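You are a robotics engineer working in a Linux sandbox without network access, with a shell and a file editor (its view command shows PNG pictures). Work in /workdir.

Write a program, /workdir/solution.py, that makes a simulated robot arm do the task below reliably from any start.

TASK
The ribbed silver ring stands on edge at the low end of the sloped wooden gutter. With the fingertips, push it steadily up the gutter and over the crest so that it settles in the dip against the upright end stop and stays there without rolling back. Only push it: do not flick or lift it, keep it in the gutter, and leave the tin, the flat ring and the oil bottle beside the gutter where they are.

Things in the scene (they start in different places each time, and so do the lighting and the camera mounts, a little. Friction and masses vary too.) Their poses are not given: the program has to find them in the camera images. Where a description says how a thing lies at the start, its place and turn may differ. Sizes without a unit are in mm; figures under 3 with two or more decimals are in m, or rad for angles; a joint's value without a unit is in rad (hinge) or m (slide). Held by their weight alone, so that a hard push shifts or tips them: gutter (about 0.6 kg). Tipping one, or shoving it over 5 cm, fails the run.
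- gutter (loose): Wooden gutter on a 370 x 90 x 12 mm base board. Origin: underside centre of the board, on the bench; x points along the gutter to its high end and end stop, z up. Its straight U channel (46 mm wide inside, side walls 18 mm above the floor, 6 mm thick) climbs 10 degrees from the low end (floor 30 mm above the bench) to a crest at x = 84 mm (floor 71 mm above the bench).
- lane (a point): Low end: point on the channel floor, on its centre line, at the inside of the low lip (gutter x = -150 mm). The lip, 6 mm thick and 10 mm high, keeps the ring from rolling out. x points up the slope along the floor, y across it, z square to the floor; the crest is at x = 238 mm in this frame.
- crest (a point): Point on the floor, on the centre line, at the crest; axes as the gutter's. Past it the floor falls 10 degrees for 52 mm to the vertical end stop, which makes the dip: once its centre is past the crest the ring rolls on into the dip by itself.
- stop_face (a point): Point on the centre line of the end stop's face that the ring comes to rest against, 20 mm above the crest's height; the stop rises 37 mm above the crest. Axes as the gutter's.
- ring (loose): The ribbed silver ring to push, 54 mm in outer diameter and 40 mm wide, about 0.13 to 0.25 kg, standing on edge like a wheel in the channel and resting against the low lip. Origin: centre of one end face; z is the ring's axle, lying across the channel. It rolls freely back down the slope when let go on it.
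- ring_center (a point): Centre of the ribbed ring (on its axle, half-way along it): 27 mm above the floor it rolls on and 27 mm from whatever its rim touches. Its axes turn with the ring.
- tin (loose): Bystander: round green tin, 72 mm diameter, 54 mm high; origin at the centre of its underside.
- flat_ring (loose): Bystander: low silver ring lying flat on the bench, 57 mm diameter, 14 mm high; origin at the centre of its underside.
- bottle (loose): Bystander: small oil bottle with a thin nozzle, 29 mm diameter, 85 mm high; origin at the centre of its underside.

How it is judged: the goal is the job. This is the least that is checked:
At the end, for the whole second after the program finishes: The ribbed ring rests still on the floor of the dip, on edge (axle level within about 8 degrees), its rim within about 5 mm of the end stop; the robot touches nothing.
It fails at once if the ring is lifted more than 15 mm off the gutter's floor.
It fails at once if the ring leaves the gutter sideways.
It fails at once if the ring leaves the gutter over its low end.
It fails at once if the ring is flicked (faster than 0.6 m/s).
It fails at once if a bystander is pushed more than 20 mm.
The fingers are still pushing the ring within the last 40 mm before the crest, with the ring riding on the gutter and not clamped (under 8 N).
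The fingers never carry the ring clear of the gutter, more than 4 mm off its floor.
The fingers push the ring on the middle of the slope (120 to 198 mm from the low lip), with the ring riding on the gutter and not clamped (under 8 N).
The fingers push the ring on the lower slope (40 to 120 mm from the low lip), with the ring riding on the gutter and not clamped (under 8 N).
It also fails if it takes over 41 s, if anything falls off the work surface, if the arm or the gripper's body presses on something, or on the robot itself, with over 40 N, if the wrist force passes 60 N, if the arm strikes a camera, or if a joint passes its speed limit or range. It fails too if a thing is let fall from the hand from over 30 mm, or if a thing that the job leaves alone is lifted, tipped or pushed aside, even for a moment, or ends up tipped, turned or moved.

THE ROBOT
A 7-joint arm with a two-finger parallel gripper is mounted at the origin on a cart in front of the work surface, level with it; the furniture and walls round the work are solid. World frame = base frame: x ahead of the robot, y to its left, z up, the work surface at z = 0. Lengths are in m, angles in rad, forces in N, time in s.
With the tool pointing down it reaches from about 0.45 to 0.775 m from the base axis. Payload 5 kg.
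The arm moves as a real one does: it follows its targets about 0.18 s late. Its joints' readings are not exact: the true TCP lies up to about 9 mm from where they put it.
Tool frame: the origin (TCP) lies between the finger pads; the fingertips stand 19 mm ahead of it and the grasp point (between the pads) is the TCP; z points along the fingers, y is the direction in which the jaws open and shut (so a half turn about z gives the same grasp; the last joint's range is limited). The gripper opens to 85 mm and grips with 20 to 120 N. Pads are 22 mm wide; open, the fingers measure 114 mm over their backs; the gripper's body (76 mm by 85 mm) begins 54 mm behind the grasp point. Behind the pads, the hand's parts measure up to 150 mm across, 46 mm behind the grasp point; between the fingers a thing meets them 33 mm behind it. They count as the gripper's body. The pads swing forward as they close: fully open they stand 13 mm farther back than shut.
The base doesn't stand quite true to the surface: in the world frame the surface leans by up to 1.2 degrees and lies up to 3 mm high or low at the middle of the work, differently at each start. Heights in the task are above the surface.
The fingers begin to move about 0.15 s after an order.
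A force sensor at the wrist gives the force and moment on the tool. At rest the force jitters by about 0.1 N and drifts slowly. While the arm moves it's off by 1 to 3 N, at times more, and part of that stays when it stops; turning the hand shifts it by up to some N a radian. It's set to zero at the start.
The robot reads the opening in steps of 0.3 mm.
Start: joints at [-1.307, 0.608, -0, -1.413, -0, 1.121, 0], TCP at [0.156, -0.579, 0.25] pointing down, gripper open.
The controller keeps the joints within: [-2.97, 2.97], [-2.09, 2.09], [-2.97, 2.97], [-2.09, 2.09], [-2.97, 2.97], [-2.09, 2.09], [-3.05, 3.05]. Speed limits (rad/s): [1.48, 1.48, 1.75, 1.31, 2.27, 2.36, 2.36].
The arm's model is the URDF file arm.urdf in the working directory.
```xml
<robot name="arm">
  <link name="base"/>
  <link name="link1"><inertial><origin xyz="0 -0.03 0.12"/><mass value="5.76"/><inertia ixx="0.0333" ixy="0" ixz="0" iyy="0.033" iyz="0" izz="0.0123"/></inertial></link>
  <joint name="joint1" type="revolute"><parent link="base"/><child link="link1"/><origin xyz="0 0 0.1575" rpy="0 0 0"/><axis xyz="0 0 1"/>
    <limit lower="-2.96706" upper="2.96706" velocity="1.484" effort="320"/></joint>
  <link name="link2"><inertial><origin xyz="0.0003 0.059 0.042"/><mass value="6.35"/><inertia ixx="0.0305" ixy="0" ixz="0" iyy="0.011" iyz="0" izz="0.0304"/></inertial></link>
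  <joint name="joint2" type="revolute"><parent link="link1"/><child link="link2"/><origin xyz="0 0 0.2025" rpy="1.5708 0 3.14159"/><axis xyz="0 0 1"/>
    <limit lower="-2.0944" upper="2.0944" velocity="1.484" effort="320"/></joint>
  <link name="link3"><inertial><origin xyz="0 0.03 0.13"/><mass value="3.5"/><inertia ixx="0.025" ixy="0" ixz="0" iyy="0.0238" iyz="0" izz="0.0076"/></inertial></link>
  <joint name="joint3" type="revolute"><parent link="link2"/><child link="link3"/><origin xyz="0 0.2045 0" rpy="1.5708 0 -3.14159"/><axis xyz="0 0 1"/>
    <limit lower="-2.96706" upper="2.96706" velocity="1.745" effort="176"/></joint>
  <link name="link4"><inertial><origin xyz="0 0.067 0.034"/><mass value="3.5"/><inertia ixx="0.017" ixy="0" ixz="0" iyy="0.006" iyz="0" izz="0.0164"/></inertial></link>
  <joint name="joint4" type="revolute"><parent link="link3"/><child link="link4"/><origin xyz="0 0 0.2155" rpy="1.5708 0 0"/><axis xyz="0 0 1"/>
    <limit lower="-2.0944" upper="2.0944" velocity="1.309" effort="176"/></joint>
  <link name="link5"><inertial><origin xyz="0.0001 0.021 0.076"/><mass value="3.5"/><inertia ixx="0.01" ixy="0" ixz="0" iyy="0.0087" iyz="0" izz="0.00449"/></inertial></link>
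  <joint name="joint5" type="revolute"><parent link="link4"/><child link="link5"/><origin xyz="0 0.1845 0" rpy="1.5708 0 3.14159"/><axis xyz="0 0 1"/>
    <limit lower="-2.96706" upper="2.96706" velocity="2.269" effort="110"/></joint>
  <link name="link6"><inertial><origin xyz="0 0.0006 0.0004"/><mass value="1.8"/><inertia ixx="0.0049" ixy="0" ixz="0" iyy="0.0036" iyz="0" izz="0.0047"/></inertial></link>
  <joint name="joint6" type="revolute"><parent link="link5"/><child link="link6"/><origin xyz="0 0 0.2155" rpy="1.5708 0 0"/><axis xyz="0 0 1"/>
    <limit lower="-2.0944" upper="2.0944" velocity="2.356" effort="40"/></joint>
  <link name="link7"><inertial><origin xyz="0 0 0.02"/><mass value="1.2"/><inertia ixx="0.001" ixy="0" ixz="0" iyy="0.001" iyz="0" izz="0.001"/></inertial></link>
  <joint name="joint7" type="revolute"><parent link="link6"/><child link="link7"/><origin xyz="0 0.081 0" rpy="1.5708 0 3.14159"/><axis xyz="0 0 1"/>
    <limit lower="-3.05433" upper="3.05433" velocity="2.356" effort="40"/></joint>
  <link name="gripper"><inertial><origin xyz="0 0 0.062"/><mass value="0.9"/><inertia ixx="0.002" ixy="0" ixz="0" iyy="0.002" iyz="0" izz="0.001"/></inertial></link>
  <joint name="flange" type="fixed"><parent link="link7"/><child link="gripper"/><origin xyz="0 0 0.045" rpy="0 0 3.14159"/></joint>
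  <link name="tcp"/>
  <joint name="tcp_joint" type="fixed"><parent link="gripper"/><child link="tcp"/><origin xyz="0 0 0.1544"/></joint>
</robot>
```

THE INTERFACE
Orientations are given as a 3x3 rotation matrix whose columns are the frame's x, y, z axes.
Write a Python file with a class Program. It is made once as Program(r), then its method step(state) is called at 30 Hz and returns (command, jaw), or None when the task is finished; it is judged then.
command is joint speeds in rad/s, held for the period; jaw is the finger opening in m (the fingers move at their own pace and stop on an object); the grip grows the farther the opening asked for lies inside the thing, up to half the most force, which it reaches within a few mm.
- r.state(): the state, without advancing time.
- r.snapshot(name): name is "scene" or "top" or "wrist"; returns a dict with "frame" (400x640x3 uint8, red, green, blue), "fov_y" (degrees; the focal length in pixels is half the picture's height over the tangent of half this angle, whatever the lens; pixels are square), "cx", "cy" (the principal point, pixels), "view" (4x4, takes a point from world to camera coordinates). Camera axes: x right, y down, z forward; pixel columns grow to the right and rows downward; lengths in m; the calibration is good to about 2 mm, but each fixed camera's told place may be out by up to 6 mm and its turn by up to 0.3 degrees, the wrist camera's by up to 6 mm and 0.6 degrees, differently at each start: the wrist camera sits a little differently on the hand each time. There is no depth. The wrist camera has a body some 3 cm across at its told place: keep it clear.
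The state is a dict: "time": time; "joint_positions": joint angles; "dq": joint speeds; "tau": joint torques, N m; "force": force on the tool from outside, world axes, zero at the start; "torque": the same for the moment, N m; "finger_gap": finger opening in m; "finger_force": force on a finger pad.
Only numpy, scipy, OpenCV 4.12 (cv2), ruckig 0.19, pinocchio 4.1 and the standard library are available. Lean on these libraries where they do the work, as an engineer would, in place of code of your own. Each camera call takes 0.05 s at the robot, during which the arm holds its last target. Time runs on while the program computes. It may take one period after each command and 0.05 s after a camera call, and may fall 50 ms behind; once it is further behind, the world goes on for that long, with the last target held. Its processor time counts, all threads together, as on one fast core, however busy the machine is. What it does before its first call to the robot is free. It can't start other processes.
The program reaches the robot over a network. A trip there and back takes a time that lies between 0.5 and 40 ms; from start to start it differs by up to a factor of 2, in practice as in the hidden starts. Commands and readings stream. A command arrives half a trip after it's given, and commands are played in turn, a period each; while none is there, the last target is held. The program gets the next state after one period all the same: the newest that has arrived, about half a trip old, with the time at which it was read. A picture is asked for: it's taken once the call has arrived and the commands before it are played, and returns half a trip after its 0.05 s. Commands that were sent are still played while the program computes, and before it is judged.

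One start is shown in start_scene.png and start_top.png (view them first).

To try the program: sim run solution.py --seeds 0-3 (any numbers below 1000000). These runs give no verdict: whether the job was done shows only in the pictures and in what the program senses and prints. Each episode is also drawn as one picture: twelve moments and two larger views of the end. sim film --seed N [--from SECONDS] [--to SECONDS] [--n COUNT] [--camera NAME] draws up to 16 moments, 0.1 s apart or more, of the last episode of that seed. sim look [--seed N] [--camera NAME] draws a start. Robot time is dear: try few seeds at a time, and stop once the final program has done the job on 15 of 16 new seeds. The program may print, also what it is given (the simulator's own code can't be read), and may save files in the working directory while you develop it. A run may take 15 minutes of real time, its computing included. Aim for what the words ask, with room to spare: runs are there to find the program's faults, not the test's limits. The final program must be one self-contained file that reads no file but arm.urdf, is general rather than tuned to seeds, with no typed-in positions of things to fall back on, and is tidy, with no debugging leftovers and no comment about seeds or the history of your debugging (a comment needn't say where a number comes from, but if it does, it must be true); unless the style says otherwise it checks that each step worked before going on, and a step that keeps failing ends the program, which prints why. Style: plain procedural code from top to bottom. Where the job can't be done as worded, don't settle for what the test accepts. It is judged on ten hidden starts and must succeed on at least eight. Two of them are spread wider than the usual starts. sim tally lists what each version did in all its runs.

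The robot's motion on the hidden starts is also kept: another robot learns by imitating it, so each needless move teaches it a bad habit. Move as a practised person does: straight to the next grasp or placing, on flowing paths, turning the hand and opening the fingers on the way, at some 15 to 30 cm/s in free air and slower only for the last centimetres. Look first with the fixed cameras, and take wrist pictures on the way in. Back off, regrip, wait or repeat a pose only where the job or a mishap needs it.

View /workdir/start_scene.png

View /workdir/start_top.png

```bash
cd /workdir; ls -la; cat arm.urdf | head -50; sim --help; sim run --help; sim look --help; sim film --help; nproc; python3 -c "import cv2,pinocchio,ruckig,scipy;print('ok')"; python3 -c "import matplotlib"
```

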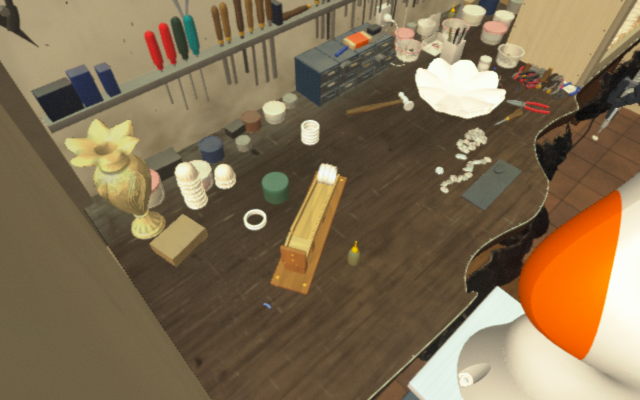

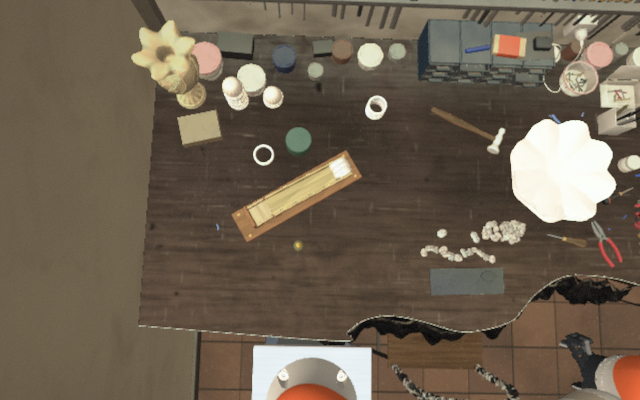

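```text
total 768
drwxr-xr-x  3 agent agent   4096 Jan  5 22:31 .
drwxr-xr-x 23 root  root    4096 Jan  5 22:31 ..
-rw-r--r--  1 agent agent   3293 Jan  1  1970 arm.urdf
drwxr-xr-x  2 agent agent   4096 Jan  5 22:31 pics
-rw-r--r--  1 agent agent 381380 Jan  1  1970 start_scene.png
-rw-r--r--  1 agent agent 382088 Jan  1  1970 start_top.png
<robot name="arm">
  <link name="base"/>
  <link name="link1"><inertial><origin xyz="0 -0.03 0.12"/><mass value="5.76"/><inertia ixx="0.0333" ixy="0" ixz="0" iyy="0.033" iyz="0" izz="0.0123"/></inertial></link>
  <joint name="joint1" type="revolute"><parent link="base"/><child link="link1"/><origin xyz="0 0 0.1575" rpy="0 0 0"/><axis xyz="0 0 1"/>
    <limit lower="-2.96706" upper="2.96706" velocity="1.484" effort="320"/></joint>
  <link name="link2"><inertial><origin xyz="0.0003 0.059 0.042"/><mass value="6.35"/><inertia ixx="0.0305" ixy="0" ixz="0" iyy="0.011" iyz="0" izz="0.0304"/></inertial></link>
  <joint name="joint2" type="revolute"><parent link="link1"/><child link="link2"/><origin xyz="0 0 0.2025" rpy="1.5708 0 3.14159"/><axis xyz="0 0 1"/>
    <limit lower="-2.0944" upper="2.0944" velocity="1.484" effort="320"/></joint>
  <link name="link3"><inertial><origin xyz="0 0.03 0.13"/><mass value="3.5"/><inertia ixx="0.025" ixy="0" ixz="0" iyy="0.0238" iyz="0" izz="0.0076"/></inertial></link>
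  <joint name="joint3" type="revolute"><parent link="link2"/><child link="link3"/><origin xyz="0 0.2045 0" rpy="1.5708 0 -3.14159"/><axis xyz="0 0 1"/>
    <limit lower="-2.96706" upper="2.96706" velocity="1.745" effort="176"/></joint>
  <link name="link4"><inertial><origin xyz="0 0.067 0.034"/><mass value="3.5"/><inertia ixx="0.017" ixy="0" ixz="0" iyy="0.006" iyz="0" izz="0.0164"/></inertial></link>
  <joint name="joint4" type="revolute"><parent link="link3"/><child link="link4"/><origin xyz="0 0 0.2155" rpy="1.5708 0 0"/><axis xyz="0 0 1"/>
    <limit lower="-2.0944" upper="2.0944" velocity="1.309" effort="176"/></joint>
  <link name="link5"><inertial><origin xyz="0.0001 0.021 0.076"/><mass value="3.5"/><inertia ixx="0.01" ixy="0" ixz="0" iyy="0.0087" iyz="0" izz="0.00449"/></inertial></link>
  <joint name="joint5" type="revolute"><parent link="link4"/><child link="link5"/><origin xyz="0 0.1845 0" rpy="1.5708 0 3.14159"/><axis xyz="0 0 1"/>
    <limit lower="-2.96706" upper="2.96706" velocity="2.269" effort="110"/></joint>
  <link name="link6"><inertial><origin xyz="0 0.0006 0.0004"/><mass value="1.8"/><inertia ixx="0.0049" ixy="0" ixz="0" iyy="0.0036" iyz="0" izz="0.0047"/></inertial></link>
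  <joint name="joint6" type="revolute"><parent link="link5"/><child link="link6"/><origin xyz="0 0 0.2155" rpy="1.5708 0 0"/><axis xyz="0 0 1"/>
    <limit lower="-2.0944" upper="2.0944" velocity="2.356" effort="40"/></joint>
  <link name="link7"><inertial><origin xyz="0 0 0.02"/><mass value="1.2"/><inertia ixx="0.001" ixy="0" ixz="0" iyy="0.001" iyz="0" izz="0.001"/></inertial></link>
  <joint name="joint7" type="revolute"><parent link="link6"/><child link="link7"/><origin xyz="0 0.081 0" rpy="1.5708 0 3.14159"/><axis xyz="0 0 1"/>
    <limit lower="-3.05433" upper="3.05433" velocity="2.356" effort="40"/></joint>
  <link name="gripper"><inertial><origin xyz="0 0 0.062"/><mass value="0.9"/><inertia ixx="0.002" ixy="0" ixz="0" iyy="0.002" iyz="0" izz="0.001"/></inertial></link>
  <joint name="flange" type="fixed"><parent link="link7"/><child link="gripper"/><origin xyz="0 0 0.045" rpy="0 0 3.14159"/></joint>
  <link name="tcp"/>
  <joint name="tcp_joint" type="fixed"><parent link="gripper"/><child link="tcp"/><origin xyz="0 0 0.1544"/></joint>
</robot>usage: sim [-h] {run,look,film,tally} ...

positional arguments:
  {run,look,film,tally}

options:
  -h, --help            show this help message and exit
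usage: sim run [-h] [--seeds SEEDS] [--film] program

positional arguments:
  program

options:
  -h, --help     show this help message and exit
  --seeds SEEDS
  --film
usage: sim look [-h] [--seed SEED] [--camera CAMERA]

options:
  -h, --help       show this help message and exit
  --seed SEED
  --camera CAMERA
usage: sim film [-h] [--seed SEED] [--from START] [--to STOP] [--n N]
                [--camera CAMERA]

options:
  -h, --help       show this help message and exit
  --seed SEED
  --from START
  --to STOP
  --n N
  --camera CAMERA
4
ok
Traceback (most recent call last):
  File "<string>", line 1, in <module>
    import matplotlib
ModuleNotFoundError: No module named 'matplotlib'
```

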